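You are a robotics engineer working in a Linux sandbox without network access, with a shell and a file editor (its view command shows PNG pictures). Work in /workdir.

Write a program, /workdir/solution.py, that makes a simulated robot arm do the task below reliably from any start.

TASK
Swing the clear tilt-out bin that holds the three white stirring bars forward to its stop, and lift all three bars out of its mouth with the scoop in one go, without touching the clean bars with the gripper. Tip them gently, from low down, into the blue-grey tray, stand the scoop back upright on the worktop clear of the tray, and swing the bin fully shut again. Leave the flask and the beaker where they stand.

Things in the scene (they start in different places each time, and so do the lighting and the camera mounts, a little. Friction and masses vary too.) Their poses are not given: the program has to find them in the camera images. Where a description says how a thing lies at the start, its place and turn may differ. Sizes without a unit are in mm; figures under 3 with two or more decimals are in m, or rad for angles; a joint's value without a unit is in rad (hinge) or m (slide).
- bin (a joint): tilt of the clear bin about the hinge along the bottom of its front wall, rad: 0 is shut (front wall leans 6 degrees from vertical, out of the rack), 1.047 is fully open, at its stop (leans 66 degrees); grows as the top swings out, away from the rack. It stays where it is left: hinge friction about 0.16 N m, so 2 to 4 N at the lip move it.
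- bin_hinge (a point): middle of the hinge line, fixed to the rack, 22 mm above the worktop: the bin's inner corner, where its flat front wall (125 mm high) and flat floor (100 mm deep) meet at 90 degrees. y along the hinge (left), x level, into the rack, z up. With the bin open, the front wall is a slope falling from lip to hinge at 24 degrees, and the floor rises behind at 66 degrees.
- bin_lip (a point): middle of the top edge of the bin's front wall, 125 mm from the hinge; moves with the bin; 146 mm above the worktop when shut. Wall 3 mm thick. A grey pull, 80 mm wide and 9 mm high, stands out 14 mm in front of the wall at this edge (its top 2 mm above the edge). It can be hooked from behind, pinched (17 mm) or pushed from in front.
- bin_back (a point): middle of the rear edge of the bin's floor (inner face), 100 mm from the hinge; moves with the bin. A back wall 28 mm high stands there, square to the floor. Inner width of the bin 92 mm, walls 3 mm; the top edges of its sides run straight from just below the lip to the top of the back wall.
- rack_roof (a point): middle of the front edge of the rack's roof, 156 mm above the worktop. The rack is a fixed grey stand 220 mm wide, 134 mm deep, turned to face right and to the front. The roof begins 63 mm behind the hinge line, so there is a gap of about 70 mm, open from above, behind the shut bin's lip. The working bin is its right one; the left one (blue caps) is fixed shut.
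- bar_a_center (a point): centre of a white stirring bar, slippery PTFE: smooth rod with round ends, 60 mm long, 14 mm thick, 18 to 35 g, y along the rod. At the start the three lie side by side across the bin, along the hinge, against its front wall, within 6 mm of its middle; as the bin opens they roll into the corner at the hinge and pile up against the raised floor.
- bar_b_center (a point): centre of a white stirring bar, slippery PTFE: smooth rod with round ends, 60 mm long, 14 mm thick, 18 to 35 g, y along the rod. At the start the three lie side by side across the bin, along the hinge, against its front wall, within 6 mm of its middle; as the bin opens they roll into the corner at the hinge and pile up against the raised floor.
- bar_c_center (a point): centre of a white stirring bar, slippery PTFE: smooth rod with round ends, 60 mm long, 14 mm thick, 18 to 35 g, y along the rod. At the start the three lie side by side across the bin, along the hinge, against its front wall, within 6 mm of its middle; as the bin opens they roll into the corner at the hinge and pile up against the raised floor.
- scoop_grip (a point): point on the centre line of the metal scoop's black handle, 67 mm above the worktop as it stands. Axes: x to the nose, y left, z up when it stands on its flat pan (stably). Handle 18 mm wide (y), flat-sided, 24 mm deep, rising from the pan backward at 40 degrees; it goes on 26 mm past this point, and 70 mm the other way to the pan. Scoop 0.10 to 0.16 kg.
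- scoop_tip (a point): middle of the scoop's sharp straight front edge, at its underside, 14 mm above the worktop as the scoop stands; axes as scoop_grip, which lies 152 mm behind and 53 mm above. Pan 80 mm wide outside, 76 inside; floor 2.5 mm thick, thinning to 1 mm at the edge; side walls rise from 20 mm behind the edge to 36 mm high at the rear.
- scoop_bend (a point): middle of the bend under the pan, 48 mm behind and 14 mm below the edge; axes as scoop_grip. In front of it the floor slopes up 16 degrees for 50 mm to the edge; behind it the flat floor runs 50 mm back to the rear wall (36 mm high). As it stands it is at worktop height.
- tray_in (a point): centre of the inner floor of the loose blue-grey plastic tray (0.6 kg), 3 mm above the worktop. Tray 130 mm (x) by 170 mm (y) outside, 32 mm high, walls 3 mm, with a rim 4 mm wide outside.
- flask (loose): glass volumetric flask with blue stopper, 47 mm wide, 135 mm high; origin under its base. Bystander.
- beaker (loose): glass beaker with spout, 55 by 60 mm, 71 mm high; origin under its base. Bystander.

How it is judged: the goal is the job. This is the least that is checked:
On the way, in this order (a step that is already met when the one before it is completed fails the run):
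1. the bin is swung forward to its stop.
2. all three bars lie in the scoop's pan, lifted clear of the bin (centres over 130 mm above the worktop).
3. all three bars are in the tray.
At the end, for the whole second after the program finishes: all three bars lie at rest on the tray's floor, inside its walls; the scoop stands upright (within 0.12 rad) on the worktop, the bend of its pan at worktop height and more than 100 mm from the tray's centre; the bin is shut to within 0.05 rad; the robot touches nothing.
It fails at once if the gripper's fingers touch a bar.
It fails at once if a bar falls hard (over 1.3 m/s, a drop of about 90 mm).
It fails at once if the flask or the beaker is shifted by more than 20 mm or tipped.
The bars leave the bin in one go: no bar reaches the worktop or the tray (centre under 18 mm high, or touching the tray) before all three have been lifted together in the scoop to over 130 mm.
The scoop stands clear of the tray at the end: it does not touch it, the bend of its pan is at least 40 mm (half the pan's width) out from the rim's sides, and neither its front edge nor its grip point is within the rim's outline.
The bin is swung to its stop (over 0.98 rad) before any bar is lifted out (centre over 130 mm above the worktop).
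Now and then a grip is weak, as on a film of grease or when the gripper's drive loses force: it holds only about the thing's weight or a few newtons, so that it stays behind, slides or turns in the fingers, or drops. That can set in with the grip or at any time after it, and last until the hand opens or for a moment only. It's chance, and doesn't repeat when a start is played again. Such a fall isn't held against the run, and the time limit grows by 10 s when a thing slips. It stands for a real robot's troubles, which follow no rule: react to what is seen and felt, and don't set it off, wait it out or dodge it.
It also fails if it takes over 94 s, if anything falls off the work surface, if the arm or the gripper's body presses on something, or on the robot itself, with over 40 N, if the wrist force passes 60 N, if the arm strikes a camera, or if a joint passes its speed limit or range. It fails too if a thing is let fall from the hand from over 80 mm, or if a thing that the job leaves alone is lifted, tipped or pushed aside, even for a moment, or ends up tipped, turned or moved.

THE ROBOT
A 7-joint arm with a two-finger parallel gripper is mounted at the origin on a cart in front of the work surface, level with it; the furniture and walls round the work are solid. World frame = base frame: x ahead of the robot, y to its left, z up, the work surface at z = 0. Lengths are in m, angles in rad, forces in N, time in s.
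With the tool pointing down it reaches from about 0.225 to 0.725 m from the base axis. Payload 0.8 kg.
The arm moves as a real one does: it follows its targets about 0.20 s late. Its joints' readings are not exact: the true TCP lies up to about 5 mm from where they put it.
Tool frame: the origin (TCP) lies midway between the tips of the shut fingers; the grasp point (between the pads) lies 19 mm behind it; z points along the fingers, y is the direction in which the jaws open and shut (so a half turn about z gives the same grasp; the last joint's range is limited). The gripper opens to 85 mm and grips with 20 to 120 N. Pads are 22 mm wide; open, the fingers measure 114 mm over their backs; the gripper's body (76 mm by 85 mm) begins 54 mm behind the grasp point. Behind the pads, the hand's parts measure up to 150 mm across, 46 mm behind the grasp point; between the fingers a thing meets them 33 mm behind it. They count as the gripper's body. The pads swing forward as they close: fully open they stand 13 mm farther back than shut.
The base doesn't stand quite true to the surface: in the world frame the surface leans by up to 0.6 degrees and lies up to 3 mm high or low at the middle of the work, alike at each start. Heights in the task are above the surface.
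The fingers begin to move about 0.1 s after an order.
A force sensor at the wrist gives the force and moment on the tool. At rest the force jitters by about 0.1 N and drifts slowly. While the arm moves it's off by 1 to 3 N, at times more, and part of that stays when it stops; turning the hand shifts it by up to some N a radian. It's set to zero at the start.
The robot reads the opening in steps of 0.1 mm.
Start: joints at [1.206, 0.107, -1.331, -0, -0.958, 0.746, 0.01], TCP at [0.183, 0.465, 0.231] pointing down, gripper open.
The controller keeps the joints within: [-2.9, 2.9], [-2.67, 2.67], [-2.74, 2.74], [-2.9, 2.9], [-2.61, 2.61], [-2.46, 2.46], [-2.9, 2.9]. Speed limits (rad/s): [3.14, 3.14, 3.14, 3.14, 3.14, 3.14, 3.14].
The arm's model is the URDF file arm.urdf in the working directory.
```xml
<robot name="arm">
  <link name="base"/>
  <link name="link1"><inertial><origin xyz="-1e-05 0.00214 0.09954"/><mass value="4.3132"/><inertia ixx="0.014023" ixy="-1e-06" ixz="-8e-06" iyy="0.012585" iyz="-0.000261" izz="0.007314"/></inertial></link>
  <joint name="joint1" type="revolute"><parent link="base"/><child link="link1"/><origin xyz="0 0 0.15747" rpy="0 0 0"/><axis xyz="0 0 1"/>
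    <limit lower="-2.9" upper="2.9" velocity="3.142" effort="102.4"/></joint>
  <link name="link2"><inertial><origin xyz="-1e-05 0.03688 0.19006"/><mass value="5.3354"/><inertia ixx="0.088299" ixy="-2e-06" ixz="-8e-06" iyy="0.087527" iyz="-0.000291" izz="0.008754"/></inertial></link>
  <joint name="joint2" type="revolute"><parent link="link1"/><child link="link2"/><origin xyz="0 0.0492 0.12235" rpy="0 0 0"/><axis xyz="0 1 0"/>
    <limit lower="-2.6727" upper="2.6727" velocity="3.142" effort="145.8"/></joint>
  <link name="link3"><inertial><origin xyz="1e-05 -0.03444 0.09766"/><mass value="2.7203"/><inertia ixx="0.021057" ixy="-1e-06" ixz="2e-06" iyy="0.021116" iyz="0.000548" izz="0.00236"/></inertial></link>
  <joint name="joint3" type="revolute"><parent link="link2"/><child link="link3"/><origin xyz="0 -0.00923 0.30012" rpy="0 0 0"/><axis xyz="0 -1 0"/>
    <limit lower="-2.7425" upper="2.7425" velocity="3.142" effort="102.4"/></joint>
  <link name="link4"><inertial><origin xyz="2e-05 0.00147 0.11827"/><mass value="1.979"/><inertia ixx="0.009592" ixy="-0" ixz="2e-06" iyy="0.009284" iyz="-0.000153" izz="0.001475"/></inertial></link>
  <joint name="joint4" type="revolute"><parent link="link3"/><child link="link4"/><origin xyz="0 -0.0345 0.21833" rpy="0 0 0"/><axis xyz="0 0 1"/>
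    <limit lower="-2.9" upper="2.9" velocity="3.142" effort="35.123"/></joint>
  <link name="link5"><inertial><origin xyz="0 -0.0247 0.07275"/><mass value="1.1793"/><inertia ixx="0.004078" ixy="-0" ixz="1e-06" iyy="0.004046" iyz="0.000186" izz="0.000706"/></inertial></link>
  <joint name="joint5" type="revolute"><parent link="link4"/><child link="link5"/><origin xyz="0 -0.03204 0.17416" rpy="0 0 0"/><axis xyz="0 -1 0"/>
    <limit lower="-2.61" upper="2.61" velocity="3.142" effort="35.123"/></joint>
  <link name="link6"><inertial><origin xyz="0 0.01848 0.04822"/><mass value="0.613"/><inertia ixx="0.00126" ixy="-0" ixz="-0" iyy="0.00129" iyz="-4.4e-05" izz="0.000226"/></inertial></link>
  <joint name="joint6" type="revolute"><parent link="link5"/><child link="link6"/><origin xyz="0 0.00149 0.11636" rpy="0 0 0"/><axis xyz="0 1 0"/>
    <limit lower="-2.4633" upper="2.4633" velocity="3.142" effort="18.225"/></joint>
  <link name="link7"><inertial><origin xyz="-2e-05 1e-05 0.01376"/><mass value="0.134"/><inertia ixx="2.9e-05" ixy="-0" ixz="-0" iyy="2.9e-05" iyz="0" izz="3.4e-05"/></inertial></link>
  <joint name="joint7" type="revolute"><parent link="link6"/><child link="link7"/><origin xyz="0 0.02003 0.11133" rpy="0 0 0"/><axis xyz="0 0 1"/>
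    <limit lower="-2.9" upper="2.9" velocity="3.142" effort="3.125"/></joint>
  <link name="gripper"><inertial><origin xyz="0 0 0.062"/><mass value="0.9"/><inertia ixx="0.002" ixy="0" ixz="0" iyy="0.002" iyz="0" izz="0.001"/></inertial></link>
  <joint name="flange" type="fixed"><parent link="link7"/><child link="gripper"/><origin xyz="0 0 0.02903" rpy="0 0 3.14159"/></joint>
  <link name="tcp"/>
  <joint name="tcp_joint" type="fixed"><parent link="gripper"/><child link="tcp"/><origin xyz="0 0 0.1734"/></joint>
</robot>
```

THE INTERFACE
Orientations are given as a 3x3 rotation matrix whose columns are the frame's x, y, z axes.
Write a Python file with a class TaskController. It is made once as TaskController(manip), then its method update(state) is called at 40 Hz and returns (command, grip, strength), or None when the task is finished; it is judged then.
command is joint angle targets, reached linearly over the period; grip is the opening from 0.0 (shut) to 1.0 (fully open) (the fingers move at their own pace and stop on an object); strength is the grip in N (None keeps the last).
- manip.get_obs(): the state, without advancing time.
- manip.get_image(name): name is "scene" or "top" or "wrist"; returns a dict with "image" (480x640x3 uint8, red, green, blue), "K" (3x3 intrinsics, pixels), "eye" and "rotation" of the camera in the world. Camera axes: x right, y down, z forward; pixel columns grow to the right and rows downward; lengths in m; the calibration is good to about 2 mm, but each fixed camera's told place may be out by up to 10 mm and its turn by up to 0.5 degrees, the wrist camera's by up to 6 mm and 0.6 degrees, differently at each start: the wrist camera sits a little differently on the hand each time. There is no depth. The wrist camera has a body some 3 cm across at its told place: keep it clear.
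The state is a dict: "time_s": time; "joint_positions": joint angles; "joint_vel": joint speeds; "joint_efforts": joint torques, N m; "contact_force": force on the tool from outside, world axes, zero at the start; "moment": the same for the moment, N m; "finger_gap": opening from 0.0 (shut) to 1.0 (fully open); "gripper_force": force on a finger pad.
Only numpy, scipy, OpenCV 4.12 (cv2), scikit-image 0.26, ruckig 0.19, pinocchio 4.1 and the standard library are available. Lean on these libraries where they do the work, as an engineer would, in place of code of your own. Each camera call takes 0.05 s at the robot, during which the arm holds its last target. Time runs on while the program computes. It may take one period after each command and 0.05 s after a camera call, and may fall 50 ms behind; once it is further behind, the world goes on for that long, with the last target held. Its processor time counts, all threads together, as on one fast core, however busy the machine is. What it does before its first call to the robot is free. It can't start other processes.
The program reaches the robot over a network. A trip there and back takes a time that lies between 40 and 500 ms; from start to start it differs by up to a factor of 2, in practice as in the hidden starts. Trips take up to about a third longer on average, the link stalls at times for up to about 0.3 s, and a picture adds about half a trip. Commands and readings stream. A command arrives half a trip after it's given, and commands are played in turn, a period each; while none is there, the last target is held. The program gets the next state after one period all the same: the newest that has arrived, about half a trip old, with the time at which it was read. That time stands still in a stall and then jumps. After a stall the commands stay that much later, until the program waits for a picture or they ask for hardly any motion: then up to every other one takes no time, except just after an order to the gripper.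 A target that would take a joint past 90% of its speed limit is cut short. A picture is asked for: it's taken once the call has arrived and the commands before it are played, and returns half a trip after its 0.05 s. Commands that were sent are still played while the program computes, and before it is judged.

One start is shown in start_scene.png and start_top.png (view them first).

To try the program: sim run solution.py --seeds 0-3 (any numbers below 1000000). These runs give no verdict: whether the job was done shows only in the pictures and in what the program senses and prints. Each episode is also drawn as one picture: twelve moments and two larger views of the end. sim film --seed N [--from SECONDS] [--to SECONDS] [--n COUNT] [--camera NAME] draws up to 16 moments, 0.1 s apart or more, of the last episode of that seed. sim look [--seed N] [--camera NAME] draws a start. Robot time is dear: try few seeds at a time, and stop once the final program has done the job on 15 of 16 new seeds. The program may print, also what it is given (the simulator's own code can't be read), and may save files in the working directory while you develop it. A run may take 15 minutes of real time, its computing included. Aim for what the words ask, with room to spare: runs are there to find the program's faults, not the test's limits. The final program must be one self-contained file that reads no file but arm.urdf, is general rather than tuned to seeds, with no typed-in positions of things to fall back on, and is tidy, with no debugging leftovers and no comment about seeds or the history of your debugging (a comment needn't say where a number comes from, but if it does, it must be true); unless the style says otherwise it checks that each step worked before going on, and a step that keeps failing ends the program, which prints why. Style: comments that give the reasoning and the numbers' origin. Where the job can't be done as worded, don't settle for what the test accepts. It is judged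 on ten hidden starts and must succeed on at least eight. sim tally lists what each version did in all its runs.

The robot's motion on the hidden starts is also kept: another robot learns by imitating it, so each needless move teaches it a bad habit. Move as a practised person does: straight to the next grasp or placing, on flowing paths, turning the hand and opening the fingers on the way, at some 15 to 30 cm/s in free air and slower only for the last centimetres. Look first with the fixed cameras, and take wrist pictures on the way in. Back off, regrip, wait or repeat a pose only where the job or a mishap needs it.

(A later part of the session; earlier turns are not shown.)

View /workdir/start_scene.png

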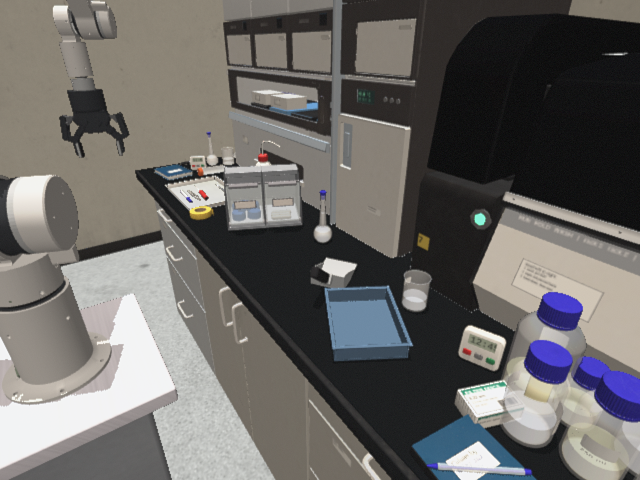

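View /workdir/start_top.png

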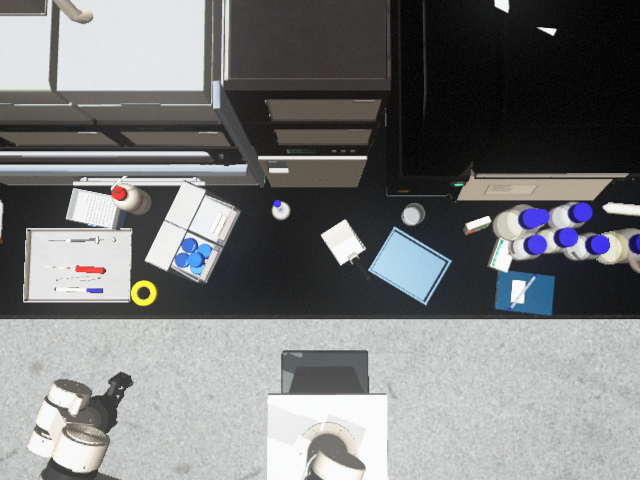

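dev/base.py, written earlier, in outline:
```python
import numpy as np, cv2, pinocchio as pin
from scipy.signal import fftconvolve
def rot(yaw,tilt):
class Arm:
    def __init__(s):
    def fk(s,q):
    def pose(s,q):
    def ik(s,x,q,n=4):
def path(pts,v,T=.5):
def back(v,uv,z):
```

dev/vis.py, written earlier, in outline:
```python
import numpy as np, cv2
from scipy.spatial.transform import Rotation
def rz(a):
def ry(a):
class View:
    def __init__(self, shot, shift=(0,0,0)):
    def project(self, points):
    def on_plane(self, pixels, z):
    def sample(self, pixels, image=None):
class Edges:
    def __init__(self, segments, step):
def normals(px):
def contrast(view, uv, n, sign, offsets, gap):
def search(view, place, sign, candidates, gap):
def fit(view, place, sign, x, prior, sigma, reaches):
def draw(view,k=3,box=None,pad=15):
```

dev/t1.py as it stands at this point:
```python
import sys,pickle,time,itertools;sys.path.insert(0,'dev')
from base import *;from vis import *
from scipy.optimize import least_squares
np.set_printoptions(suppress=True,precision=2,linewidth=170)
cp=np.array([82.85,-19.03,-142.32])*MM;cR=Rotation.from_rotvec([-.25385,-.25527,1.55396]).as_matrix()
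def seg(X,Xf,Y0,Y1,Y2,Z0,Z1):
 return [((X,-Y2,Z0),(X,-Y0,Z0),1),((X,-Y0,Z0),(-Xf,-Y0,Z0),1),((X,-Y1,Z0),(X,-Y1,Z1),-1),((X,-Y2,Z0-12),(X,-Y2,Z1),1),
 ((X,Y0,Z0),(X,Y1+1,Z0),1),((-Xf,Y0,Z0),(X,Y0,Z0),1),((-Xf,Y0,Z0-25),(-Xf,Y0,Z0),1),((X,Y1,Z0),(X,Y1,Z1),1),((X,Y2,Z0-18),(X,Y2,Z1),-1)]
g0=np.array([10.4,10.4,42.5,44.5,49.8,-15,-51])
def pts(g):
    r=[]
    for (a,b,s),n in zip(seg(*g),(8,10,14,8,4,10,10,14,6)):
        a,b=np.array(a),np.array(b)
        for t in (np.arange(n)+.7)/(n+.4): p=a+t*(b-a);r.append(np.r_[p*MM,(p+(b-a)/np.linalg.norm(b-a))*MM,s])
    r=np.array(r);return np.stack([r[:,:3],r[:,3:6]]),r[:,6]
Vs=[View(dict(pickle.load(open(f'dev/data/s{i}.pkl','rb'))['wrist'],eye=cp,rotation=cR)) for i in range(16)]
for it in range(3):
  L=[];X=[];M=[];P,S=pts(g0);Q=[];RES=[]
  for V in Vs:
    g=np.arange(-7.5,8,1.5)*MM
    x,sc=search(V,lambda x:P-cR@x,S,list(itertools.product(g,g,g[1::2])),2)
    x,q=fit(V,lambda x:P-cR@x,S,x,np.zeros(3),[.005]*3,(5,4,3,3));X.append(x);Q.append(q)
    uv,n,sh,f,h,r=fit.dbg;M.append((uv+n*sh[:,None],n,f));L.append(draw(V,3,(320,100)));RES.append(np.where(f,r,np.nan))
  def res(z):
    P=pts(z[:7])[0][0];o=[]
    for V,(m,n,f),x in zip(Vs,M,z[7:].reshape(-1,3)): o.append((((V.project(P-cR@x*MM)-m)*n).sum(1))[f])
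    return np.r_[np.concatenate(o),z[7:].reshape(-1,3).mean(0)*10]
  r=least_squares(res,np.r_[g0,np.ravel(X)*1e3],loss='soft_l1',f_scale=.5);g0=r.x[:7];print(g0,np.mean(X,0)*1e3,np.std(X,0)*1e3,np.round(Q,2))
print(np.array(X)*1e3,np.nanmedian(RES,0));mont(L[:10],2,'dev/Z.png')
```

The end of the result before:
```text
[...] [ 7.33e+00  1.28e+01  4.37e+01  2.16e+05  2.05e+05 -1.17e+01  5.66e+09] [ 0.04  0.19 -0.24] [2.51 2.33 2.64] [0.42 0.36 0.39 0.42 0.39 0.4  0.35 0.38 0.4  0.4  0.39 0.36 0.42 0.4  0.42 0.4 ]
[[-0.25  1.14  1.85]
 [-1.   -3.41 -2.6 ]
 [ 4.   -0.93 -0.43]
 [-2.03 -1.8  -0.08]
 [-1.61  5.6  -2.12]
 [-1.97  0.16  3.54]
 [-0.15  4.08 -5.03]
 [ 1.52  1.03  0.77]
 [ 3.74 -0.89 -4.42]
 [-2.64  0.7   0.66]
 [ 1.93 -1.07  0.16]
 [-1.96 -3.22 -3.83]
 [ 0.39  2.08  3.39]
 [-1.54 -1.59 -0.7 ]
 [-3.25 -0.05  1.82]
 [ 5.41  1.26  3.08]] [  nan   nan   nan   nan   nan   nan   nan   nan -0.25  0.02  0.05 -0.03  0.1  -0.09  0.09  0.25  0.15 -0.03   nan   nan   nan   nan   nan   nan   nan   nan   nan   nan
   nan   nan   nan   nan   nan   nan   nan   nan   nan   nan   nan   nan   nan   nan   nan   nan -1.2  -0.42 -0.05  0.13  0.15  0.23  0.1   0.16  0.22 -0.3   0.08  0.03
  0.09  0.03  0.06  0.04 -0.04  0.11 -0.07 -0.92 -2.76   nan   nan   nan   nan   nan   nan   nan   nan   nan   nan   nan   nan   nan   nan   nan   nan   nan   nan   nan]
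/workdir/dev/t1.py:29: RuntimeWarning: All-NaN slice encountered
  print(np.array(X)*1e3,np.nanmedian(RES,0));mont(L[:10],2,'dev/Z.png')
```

```bash
cd /workdir; sed -i 's/return np.r_\[np.concatenate(o),z\[7:\].reshape(-1,3).mean(0)\*10\]/return np.r_[np.concatenate(o),z[7:].reshape(-1,3).mean(0)*3,(z[:7]-gp)*.3]/; s/^Vs=/gp=g0.copy()\nVs=/; s/^def seg(X,Xf,Y0,Y1,Y2,Z0,Z1):/&\n Z1=Z0-35/' dev/t1.py; python3 dev/t1.py
```

```text
[  9.68  11.13  42.66  44.94  50.18 -15.54 -51.  ] [ 0.19 -0.62  1.5 ] [2.43 2.28 2.68] [0.87 0.9  0.87 0.83 0.88 0.85 0.85 0.87 0.88 0.89 0.92 0.89 0.87 0.88 0.9  0.89]
[  9.66  11.08  42.63  44.95  50.2  -15.47 -51.  ] [ 0.03 -0.03  0.13] [2.45 2.3  2.68] [0.85 0.9  0.88 0.85 0.89 0.86 0.83 0.87 0.87 0.9  0.93 0.89 0.86 0.86 0.92 0.89]
[  9.66  11.07  42.63  44.95  50.2  -15.47 -51.  ] [ 0.03 -0.05  0.17] [2.45 2.3  2.67] [0.85 0.89 0.88 0.82 0.9  0.85 0.82 0.87 0.86 0.89 0.93 0.93 0.86 0.83 0.94 0.89]
[[-0.42  0.74  2.16]
 [-0.79 -2.97 -3.15]
 [ 3.84 -1.61  0.58]
 [-2.29 -2.79  1.49]
 [-1.48  5.71 -2.15]
 [-2.09 -0.44  4.49]
 [-0.31  3.44 -3.87]
 [ 1.5   0.68  1.39]
 [ 3.54 -1.68 -3.61]
 [-2.51  0.57  0.96]
 [ 2.17 -0.67 -0.16]
 [-1.65 -3.   -3.79]
 [ 0.28  1.82  3.64]
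 [-1.61 -1.78 -0.26]
 [-3.04  0.2   1.6 ]
 [ 5.33  1.05  3.36]] [-0.15 -0.06 -0.05 -0.06 -0.09 -0.29 -0.34 -0.4  -0.75 -0.54 -0.64 -0.41 -0.51 -0.67 -0.55 -0.36 -0.48 -1.01 -0.21  0.07  0.09  0.07  0.12  0.11  0.13  0.14  0.09  0.12
  0.14  0.19  0.19  0.28  0.1   0.14  0.16  0.2   0.22  0.2   0.34  0.37  0.26  0.27  0.03 -1.62  0.35  1.61  2.22  2.52  2.69  2.6   2.37  2.52  2.33  2.29  0.05  0.05
  0.07  0.1   0.04  0.06 -0.02 -0.02  0.09 -0.11 -0.07  0.05 -0.    0.06  0.05  0.08  0.18  0.14  0.24  0.26  0.25  0.27  0.24  0.01  0.32  0.33  0.37  0.39  0.4   0.07]
```

```bash
cd /workdir; python3 - <<'E'
s=open('dev/t1.py').read()
s=s.replace("def seg(X,Xf,Y0,Y1,Y2,Z0,Z1):\n Z1=Z0-35","def seg(Xt,Xf,Y0,Y1,Y2,Z0,Z1):\n Z1=Z0-35;X=Xf=11;Z0=-13")
s=s.replace("((X,-Y2,Z0),(X,-Y0,Z0),1),((X,-Y0,Z0)","((Xt,-Y2+1,Z0),(Xt,-Y0-1,Z0),1),((X-2,-Y0,Z0)").replace("((X,Y0,Z0),(X,Y1+1,Z0),1),((-Xf,Y0,Z0),(X,Y0,Z0),1)","((Xt,Y0+.7,Z0),(Xt,Y1+1,Z0),1),((-Xf+1,Y0,Z0),(X-3,Y0,Z0),1)")
s=s.replace("[10.4,10.4,42.5,44.5,49.8,-15,-51]","[9,11,42.6,44,49.2,-14,-51]").replace("mean(0)*3","mean(0)*.5")
open('dev/t1.py','w').write(s)
E
python3 dev/t1.py
```

```text
[  8.31  11.    42.45  43.5   48.61 -13.93 -51.  ] [ 0.37 -0.33  1.67] [2.41 2.28 2.55] [0.95 0.92 0.9  0.86 0.98 0.93 0.93 0.93 0.94 0.98 0.93 0.94 0.96 0.98 0.98 0.94]
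[  8.3   11.    42.53  43.59  48.71 -13.96 -51.  ] [0.57 0.33 2.25] [2.39 2.25 2.55] [0.96 0.89 0.94 0.86 0.94 0.93 0.92 0.94 0.95 0.96 0.9  0.9  0.96 0.96 0.95 0.95]
[  8.3   11.    42.52  43.57  48.69 -13.98 -51.  ] [0.54 0.27 1.98] [2.4  2.26 2.55] [0.96 0.89 0.94 0.86 0.94 0.93 0.92 0.94 0.95 0.96 0.9  0.9  0.96 0.96 0.96 0.95]
[[ 0.13  1.05  3.82]
 [-0.31 -2.83 -0.52]
 [ 4.29 -1.17  2.05]
 [-1.63 -1.98  2.  ]
 [-0.98  5.86 -0.01]
 [-1.5   0.03  5.73]
 [ 0.23  3.84 -2.63]
 [ 1.96  0.96  3.06]
 [ 4.   -1.25 -2.  ]
 [-1.96  0.81  3.02]
 [ 2.57 -0.54  2.27]
 [-1.15 -2.77 -1.36]
 [ 0.81  2.09  5.4 ]
 [-1.04 -1.46  1.61]
 [-2.5   0.37  4.03]
 [ 5.71  1.3   5.15]] [-0.11 -0.11 -0.1  -0.11 -0.18 -0.27 -0.27 -0.26 -0.41 -0.01 -0.13 -0.    0.07 -0.06 -0.18 -0.    0.24 -0.06  1.37  0.41 -0.05 -0.07 -0.08 -0.09 -0.04 -0.09 -0.04 -0.04
 -0.08 -0.01 -0.02  0.03  0.48  0.02  0.07  0.03  0.12  0.13  0.16  0.19  0.15  0.31  0.41  0.42 -0.55 -0.06  0.07  0.31  0.18  0.2   0.1   0.24  0.17 -0.03  0.13  0.01
  0.11  0.13  0.07  0.02  0.    0.11 -0.06 -0.82 -3.44 -0.68 -0.15 -0.06 -0.05 -0.05 -0.15  0.07 -0.03  0.1   0.08  0.22  0.15  0.23  0.04  0.12  0.15  0.11  0.22  0.12]
```

```bash
cd /workdir; cat > dev/t2.py <<'E'
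import sys,pickle,time,itertools;sys.path.insert(0,'dev')
from base import *;from vis import *
np.set_printoptions(suppress=True,precision=3,linewidth=170)
Yc,xb,xf=54,126,-8
def roof(Yc,xb):
    a,b=Yc+110,Yc-110
    return [((63,a,156),(63,b,156),0),((63,b,156),(xb,b,156),1),((xb,b,156),(xb,a,156),1),((xb,a,156),(63,a,156),1)]
def planar(E): return lambda x:E.points@rz(x[3]).T+x[:3]
Rt=Edges(roof(Yc,xb)+[((xf,Yc+110,0),(xf,Yc-110,0),1),((xf,Yc-110,0),(40,Yc-110,0),1)],8)
L=[]
for i in range(16):
    d=pickle.load(open(f'dev/data/s{i}.pkl','rb'));t=time.time()
    V=View(d['top']);hsv=cv2.cvtColor(V.rgb,cv2.COLOR_RGB2HSV)
    m=cv2.inRange(hsv,(100,170,70),(116,255,255));m=cv2.morphologyEx(m,cv2.MORPH_CLOSE,np.ones((5,5)))
    n,lab,st,c=cv2.connectedComponentsWithStats(m)
    k=1+st[1:,4].argmax();caps=V.on_plane(c[k],.05);caps[2]=0
    cand=[np.r_[caps-rz(a)@[.035+dx,.108+dy,0],a] for a in np.arange(0,2.1,.07) for dx in np.arange(-.016,.017,.008) for dy in np.arange(-.016,.017,.008)]
    x,sc=search(V,planar(Rt),Rt.sign,cand,2)
    x,q=fit(V,planar(Rt),Rt.sign,x,x,[.02,.02,.001,.1],(4,3,2,2));print(i,np.sort(st[1:,4])[::-1][:3],x,rz(x[3]).T@(caps-x[:3]),round(sc,2),round(q,2),round(time.time()-t,3))
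    L.append(draw(V,4,(120,120)))
    if i==3:x3=x
mont(L,4,'dev/Z.png')
l,im=pickle.load(open('dev/data/ex1.pkl','rb'));L=[]
def binpt(u,v,y,ang):
    b=ang+np.radians(6);return np.array([-u*np.sin(b)+v*np.cos(b),y,22+u*np.cos(b)+v*np.sin(b)])
E=Edges(roof(Yc,xb),5);x=x3
for j in (1,2,0):
    V=View(im[j],np.array([-1.6,-2.2,1])*MM)
    if j: 
        x,sc=search(V,planar(E),E.sign,[x3+[a,b,0,0] for a in np.arange(-.024,.025,.004) for b in np.arange(-.024,.025,.004)],4)
        x,q=fit(V,planar(E),E.sign,x,x,[.02,.02,.01,.1],(10,6,3,2,2));print(x,q)
    I=cv2.resize((255*(V.rgb/255.)**.8).astype('uint8'),None,fx=3,fy=3,interpolation=cv2.INTER_CUBIC)
    def line(P,c=(255,0,0)): cv2.polylines(I,[((V.project(np.array(P)*MM@rz(x[3]).T+x[:3])+.5)*3).astype('int32')],False,c,1)
    for a,b,_ in roof(Yc,xb): line([a,b])
    line([(xf,Yc+110,0),(xf,Yc-110,0),(xb,Yc-110,0)])
    for y0 in (0,2*Yc):
        line([binpt(u,v,y+y0,0) for u,v,y in[(127,-3,40),(127,-17,40),(127,-17,-40),(127,-3,-40)]])
        line([binpt(125,0,y+y0,0) for y in (-49,49)],(0,0,255))
        for y in (-49,-46,46,49): line([binpt(120,0,y+y0,0),binpt(28,100,y+y0,0)],(0,160,0))
    L.append(I[:960,200:1700])
mont(L,1,'dev/W.png')
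E
python3 dev/t2.py
```

View /workdir/dev/Z.png

View /workdir/dev/W.png

```text
0 [1765  711] [ 0.545 -0.548  0.     1.567] [ 0.011  0.123 -0.   ] 0.42 0.37 0.038
1 [1769  746] [ 0.552 -0.534 -0.     1.584] [0.013 0.124 0.   ] 0.47 0.35 0.029
2 [1764  786] [ 0.539 -0.521  0.     1.562] [ 0.011  0.124 -0.   ] 0.4 0.35 0.027
3 [1826  789] [ 0.546 -0.533 -0.     1.556] [0.009 0.123 0.   ] 0.44 0.39 0.027
4 [1757  744] [ 0.537 -0.536 -0.     1.541] [0.011 0.121 0.   ] 0.51 0.39 0.025
5 [1298  731    1] [ 0.548 -0.541 -0.     1.605] [0.009 0.116 0.   ] 0.44 0.28 0.026
6 [1874  807] [ 0.536 -0.525 -0.     1.584] [0.011 0.126 0.   ] 0.47 0.41 0.025
7 [1775  819] [ 0.547 -0.536 -0.     1.527] [0.006 0.121 0.   ] 0.48 0.44 0.026
8 [1663  675] [ 0.544 -0.529  0.     1.584] [ 0.012  0.124 -0.   ] 0.42 0.31 0.029
9 [1832  744] [ 0.553 -0.53  -0.     1.598] [0.014 0.124 0.   ] 0.54 0.37 0.025
10 [1755  767] [ 0.538 -0.542  0.     1.536] [ 0.009  0.12  -0.   ] 0.53 0.42 0.025
11 [1822  799] [ 0.535 -0.535  0.     1.591] [ 0.013  0.126 -0.   ] 0.43 0.32 0.026
12 [1754  740] [ 0.544 -0.525  0.     1.592] [ 0.013  0.125 -0.   ] 0.48 0.32 0.025
13 [1836  785] [ 0.543 -0.529  0.     1.557] [ 0.01   0.121 -0.   ] 0.46 0.38 0.025
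14 [671 543  19] [ 0.603  0.291 -0.     0.968] [0.043 0.104 0.   ] 0.78 0.85 0.025
15 [722 694  98] [ 0.531 -0.61  -0.     1.515] [0.047 0.1   0.   ] 0.43 0.45 0.024
[ 0.522 -0.509 -0.     1.556] 0.0
[ 0.522 -0.521 -0.     1.556] 0.0
```

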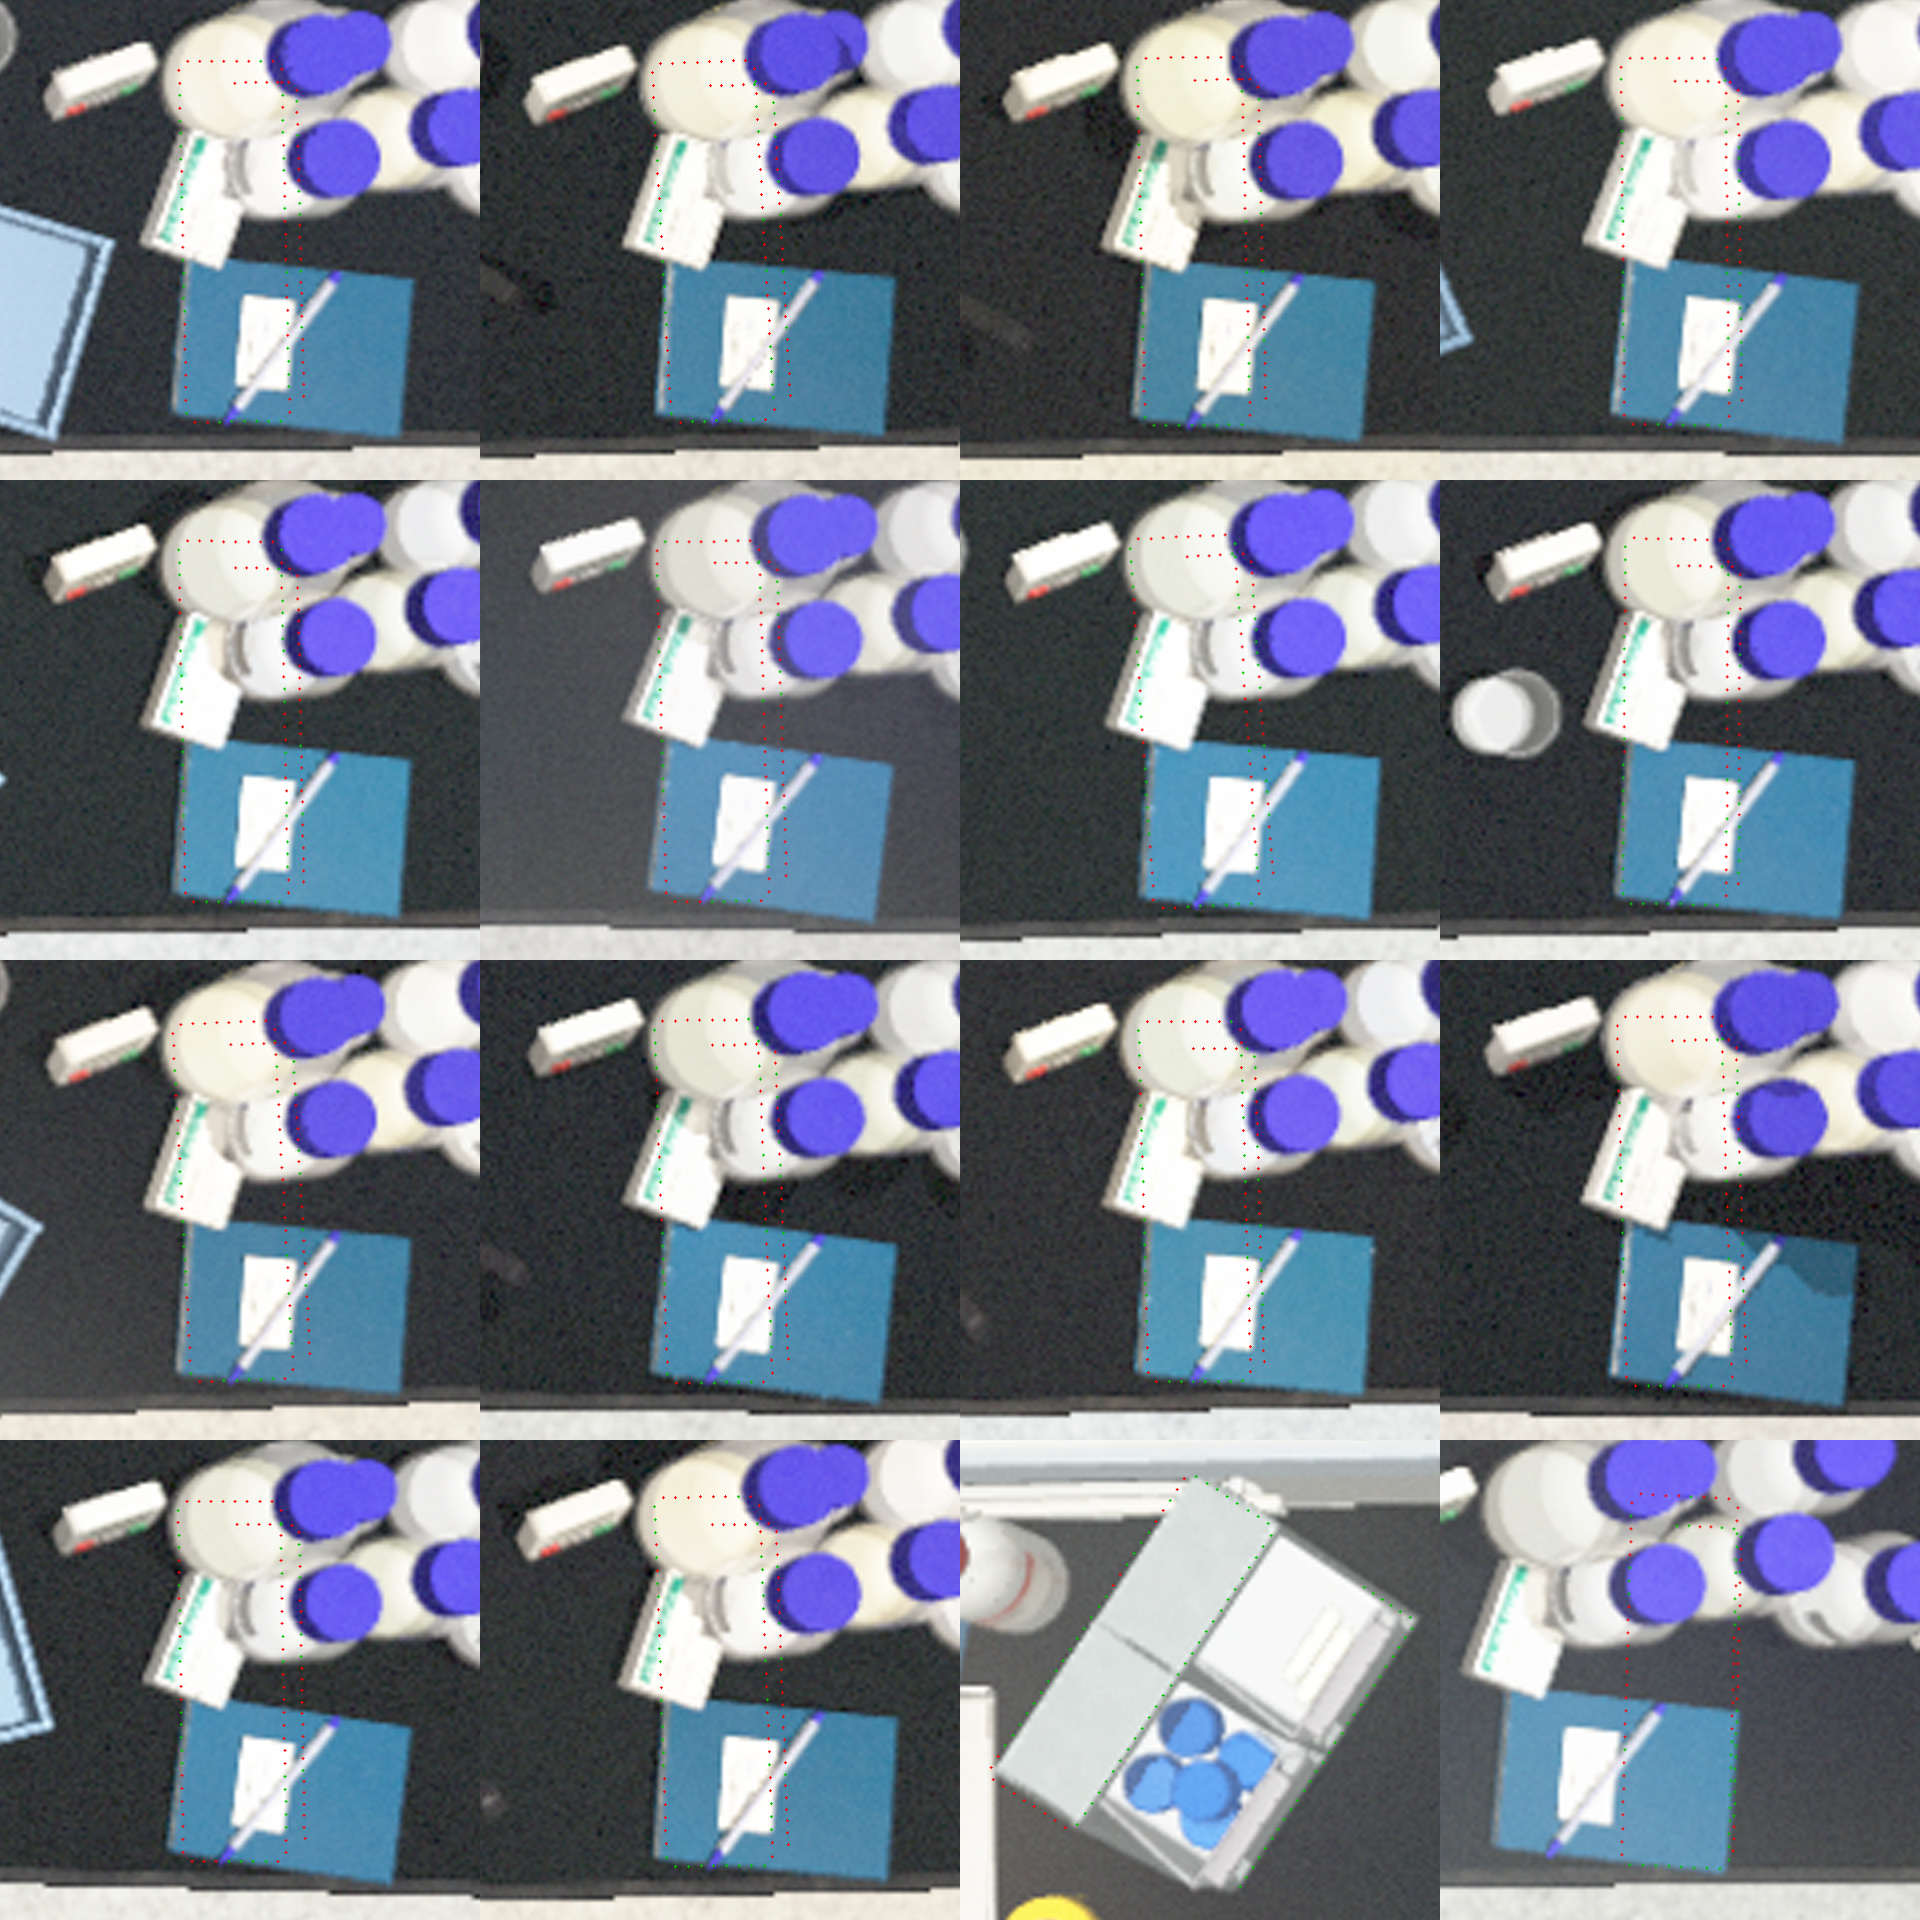

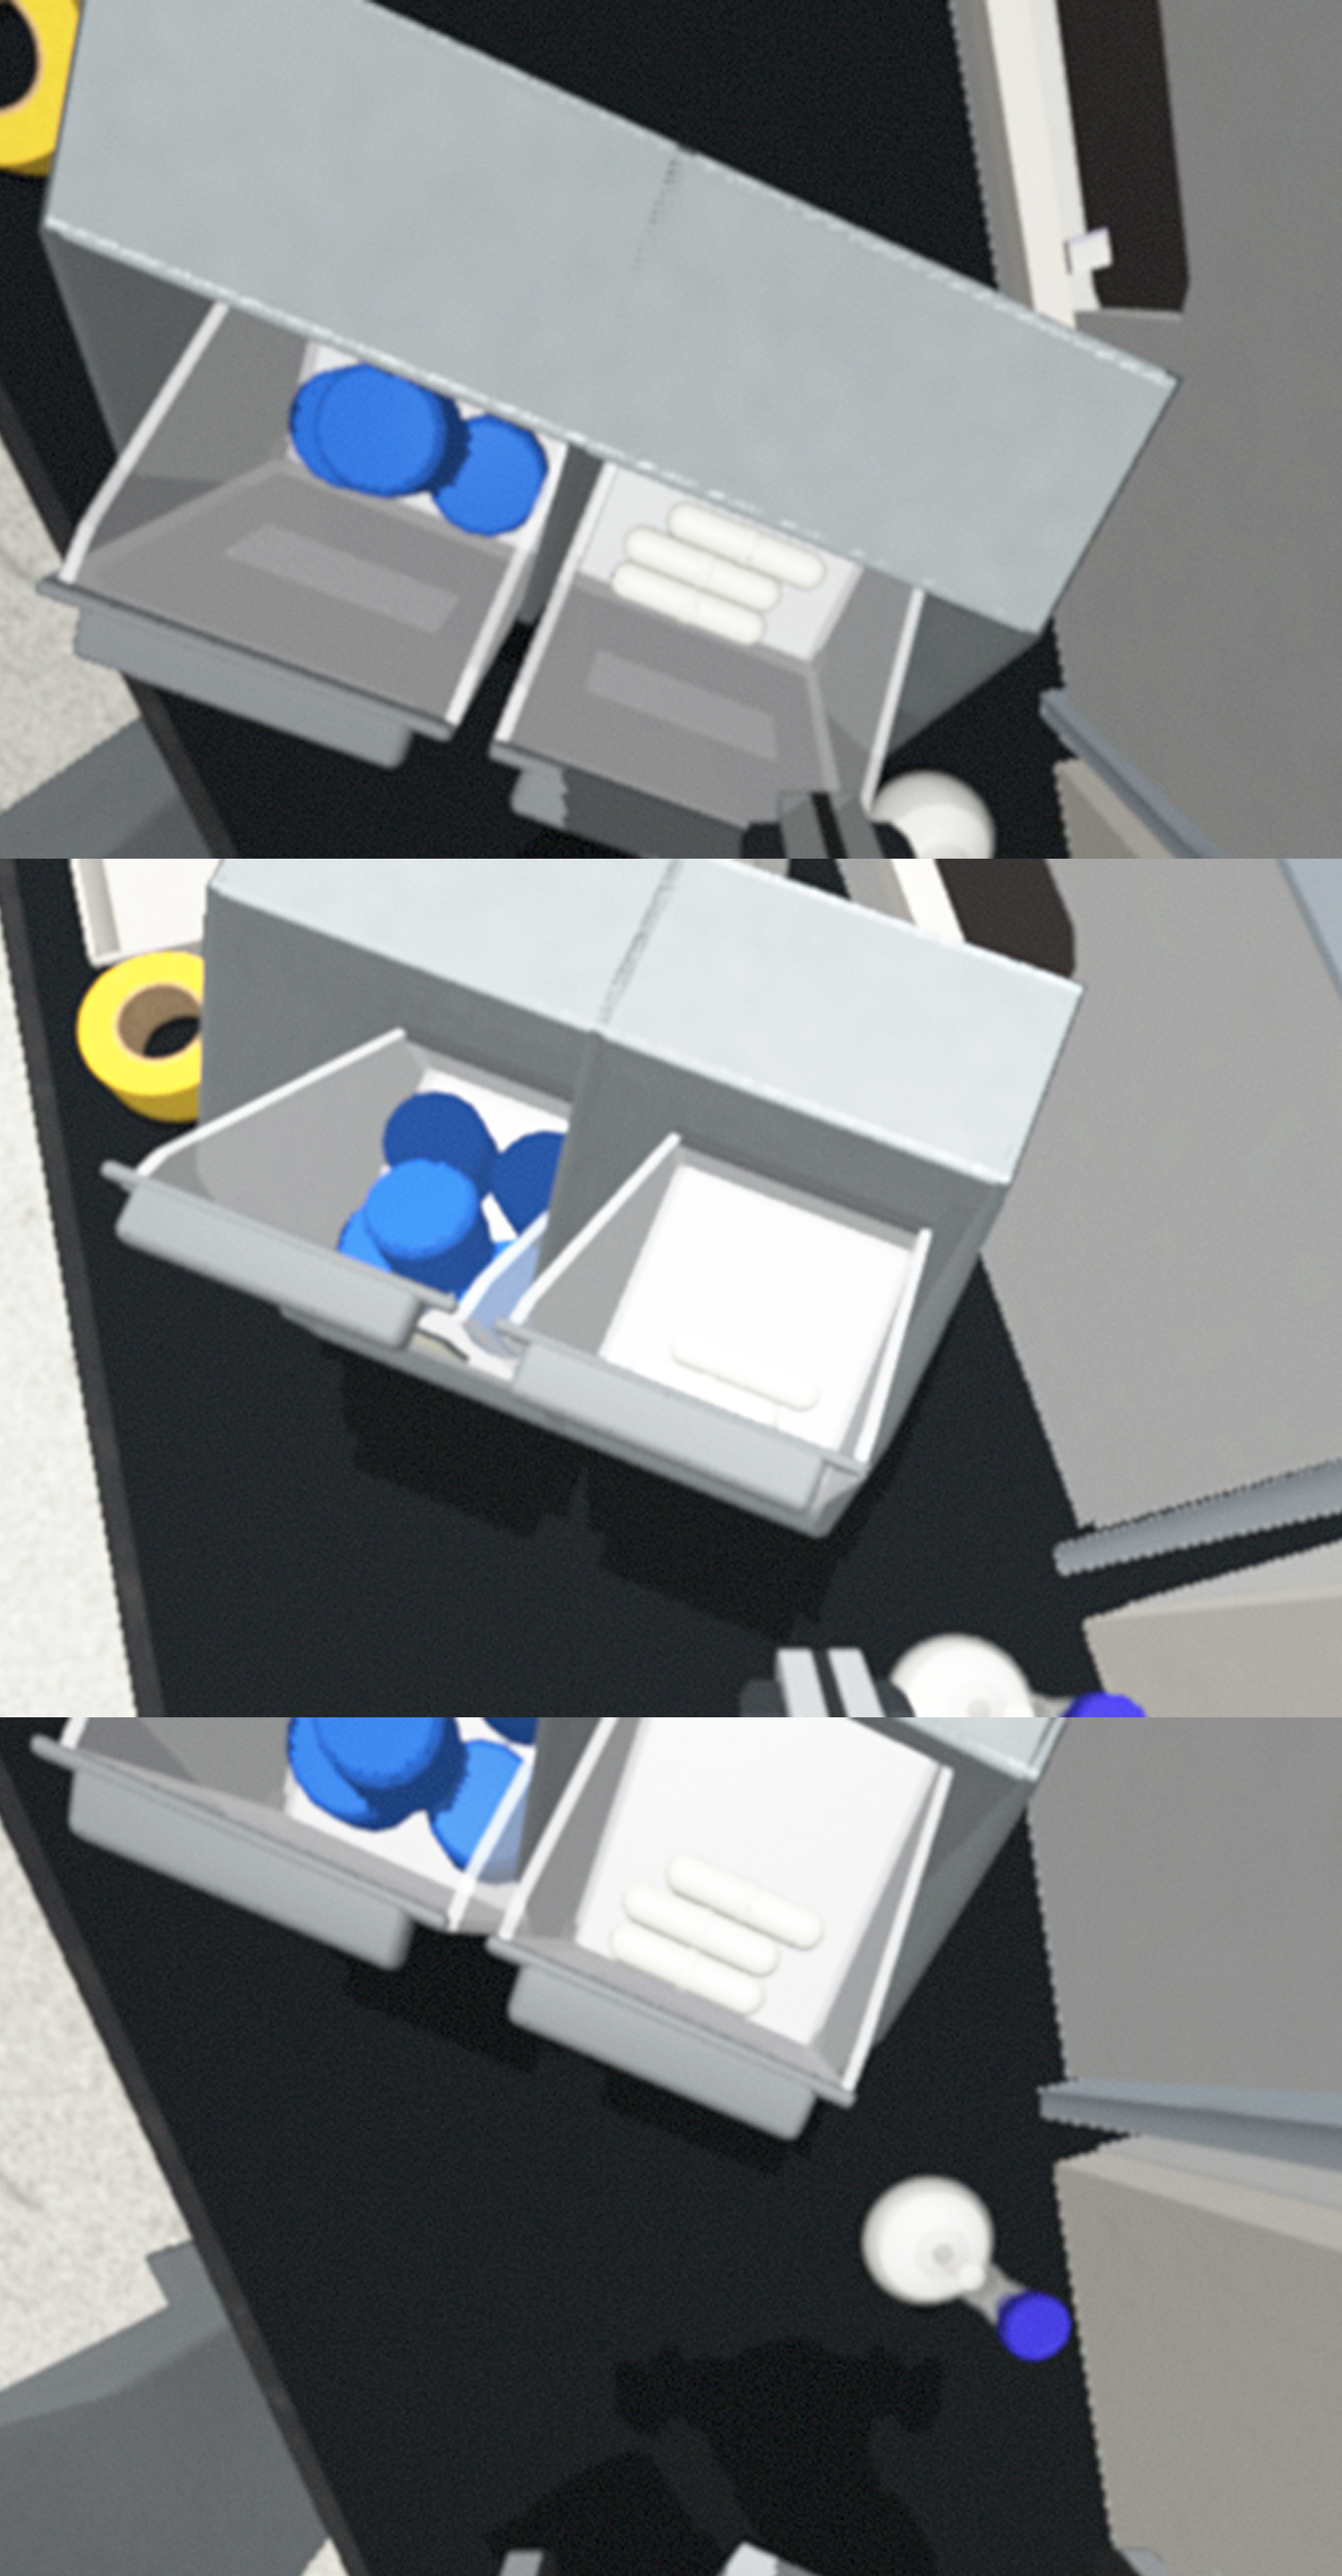

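```bash
cd /workdir; python3 - <<'E'
s=open('dev/t2.py').read()
a=s.index("    k=1+st");b=s.index("    x,sc=search")
s=s[:a]+"""    cand=[]
    for k in 1+np.flatnonzero((st[1:,4]>250)&(st[1:,4]<1200)):
      caps=V.on_plane(c[k],.05);caps[2]=0
      cand+=[np.r_[caps-rz(a)@[.043+dx,.104+dy,0],a] for a in np.arange(0,2.1,.07) for dx in np.arange(-.016,.017,.008) for dy in np.arange(-.016,.017,.008)]
"""+s[b:]
s=s.replace("(100,170,70)","(100,140,70)").replace("I[:960,200:1700]","I[:860,200:1700]")
open('dev/t2.py','w').write(s)
E
python3 dev/t2.py
```

View /workdir/dev/W.png

```text
0 [1872  779   82] [ 0.587  0.257 -0.     1.272] [0.046 0.108 0.   ] 0.94 0.73 0.031
1 [1867  772   51] [ 0.581  0.258 -0.     0.925] [0.045 0.108 0.   ] 0.94 0.74 0.027
2 [1847  805   58] [ 0.588  0.299 -0.     1.127] [0.048 0.108 0.   ] 0.79 0.73 0.024
3 [1934  815   87] [ 0.589  0.252 -0.     0.88 ] [0.044 0.107 0.   ] 0.94 0.86 0.024
4 [1848  768   82] [ 0.59   0.277 -0.     0.94 ] [0.047 0.105 0.   ] 0.88 0.78 0.023
5 [1812  764    1] [ 0.587  0.253 -0.     1.001] [0.045 0.108 0.   ] 0.93 0.86 0.023
6 [1955  821   87] [ 0.584  0.265 -0.     0.888] [0.046 0.105 0.   ] 0.91 0.72 0.025
7 [1844  845   93] [ 0.585  0.282 -0.     0.946] [0.047 0.107 0.   ] 0.85 0.74 0.026
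8 [1754  792] [ 0.594  0.252 -0.     0.912] [0.045 0.106 0.   ] 0.86 0.8 0.023
9 [1911  768   81] [ 0.619  0.26  -0.     1.095] [0.045 0.108 0.   ] 0.91 0.89 0.023
10 [1854  800   52] [ 0.586  0.286 -0.     1.083] [0.046 0.107 0.   ] 0.92 0.93 0.024
11 [1904  821   86] [ 0.55   0.262 -0.     0.896] [0.046 0.105 0.   ] 0.93 0.91 0.024
12 [1855  775   93] [ 0.572  0.292 -0.     0.917] [0.046 0.106 0.   ] 0.83 0.8 0.024
13 [1927  812   91] [ 0.604  0.27  -0.     1.127] [0.046 0.109 0.   ] 0.89 0.86 0.023
14 [1823  758] [ 0.6    0.289 -0.     0.945] [0.046 0.104 0.   ] 0.85 0.83 0.022
15 [1894  784] [ 0.581  0.285 -0.     0.894] [0.047 0.105 0.   ] 0.88 0.85 0.023
[ 0.578  0.253 -0.001  0.898] 0.58
[ 0.584  0.259 -0.009  0.912] 0.9487179487179487
```

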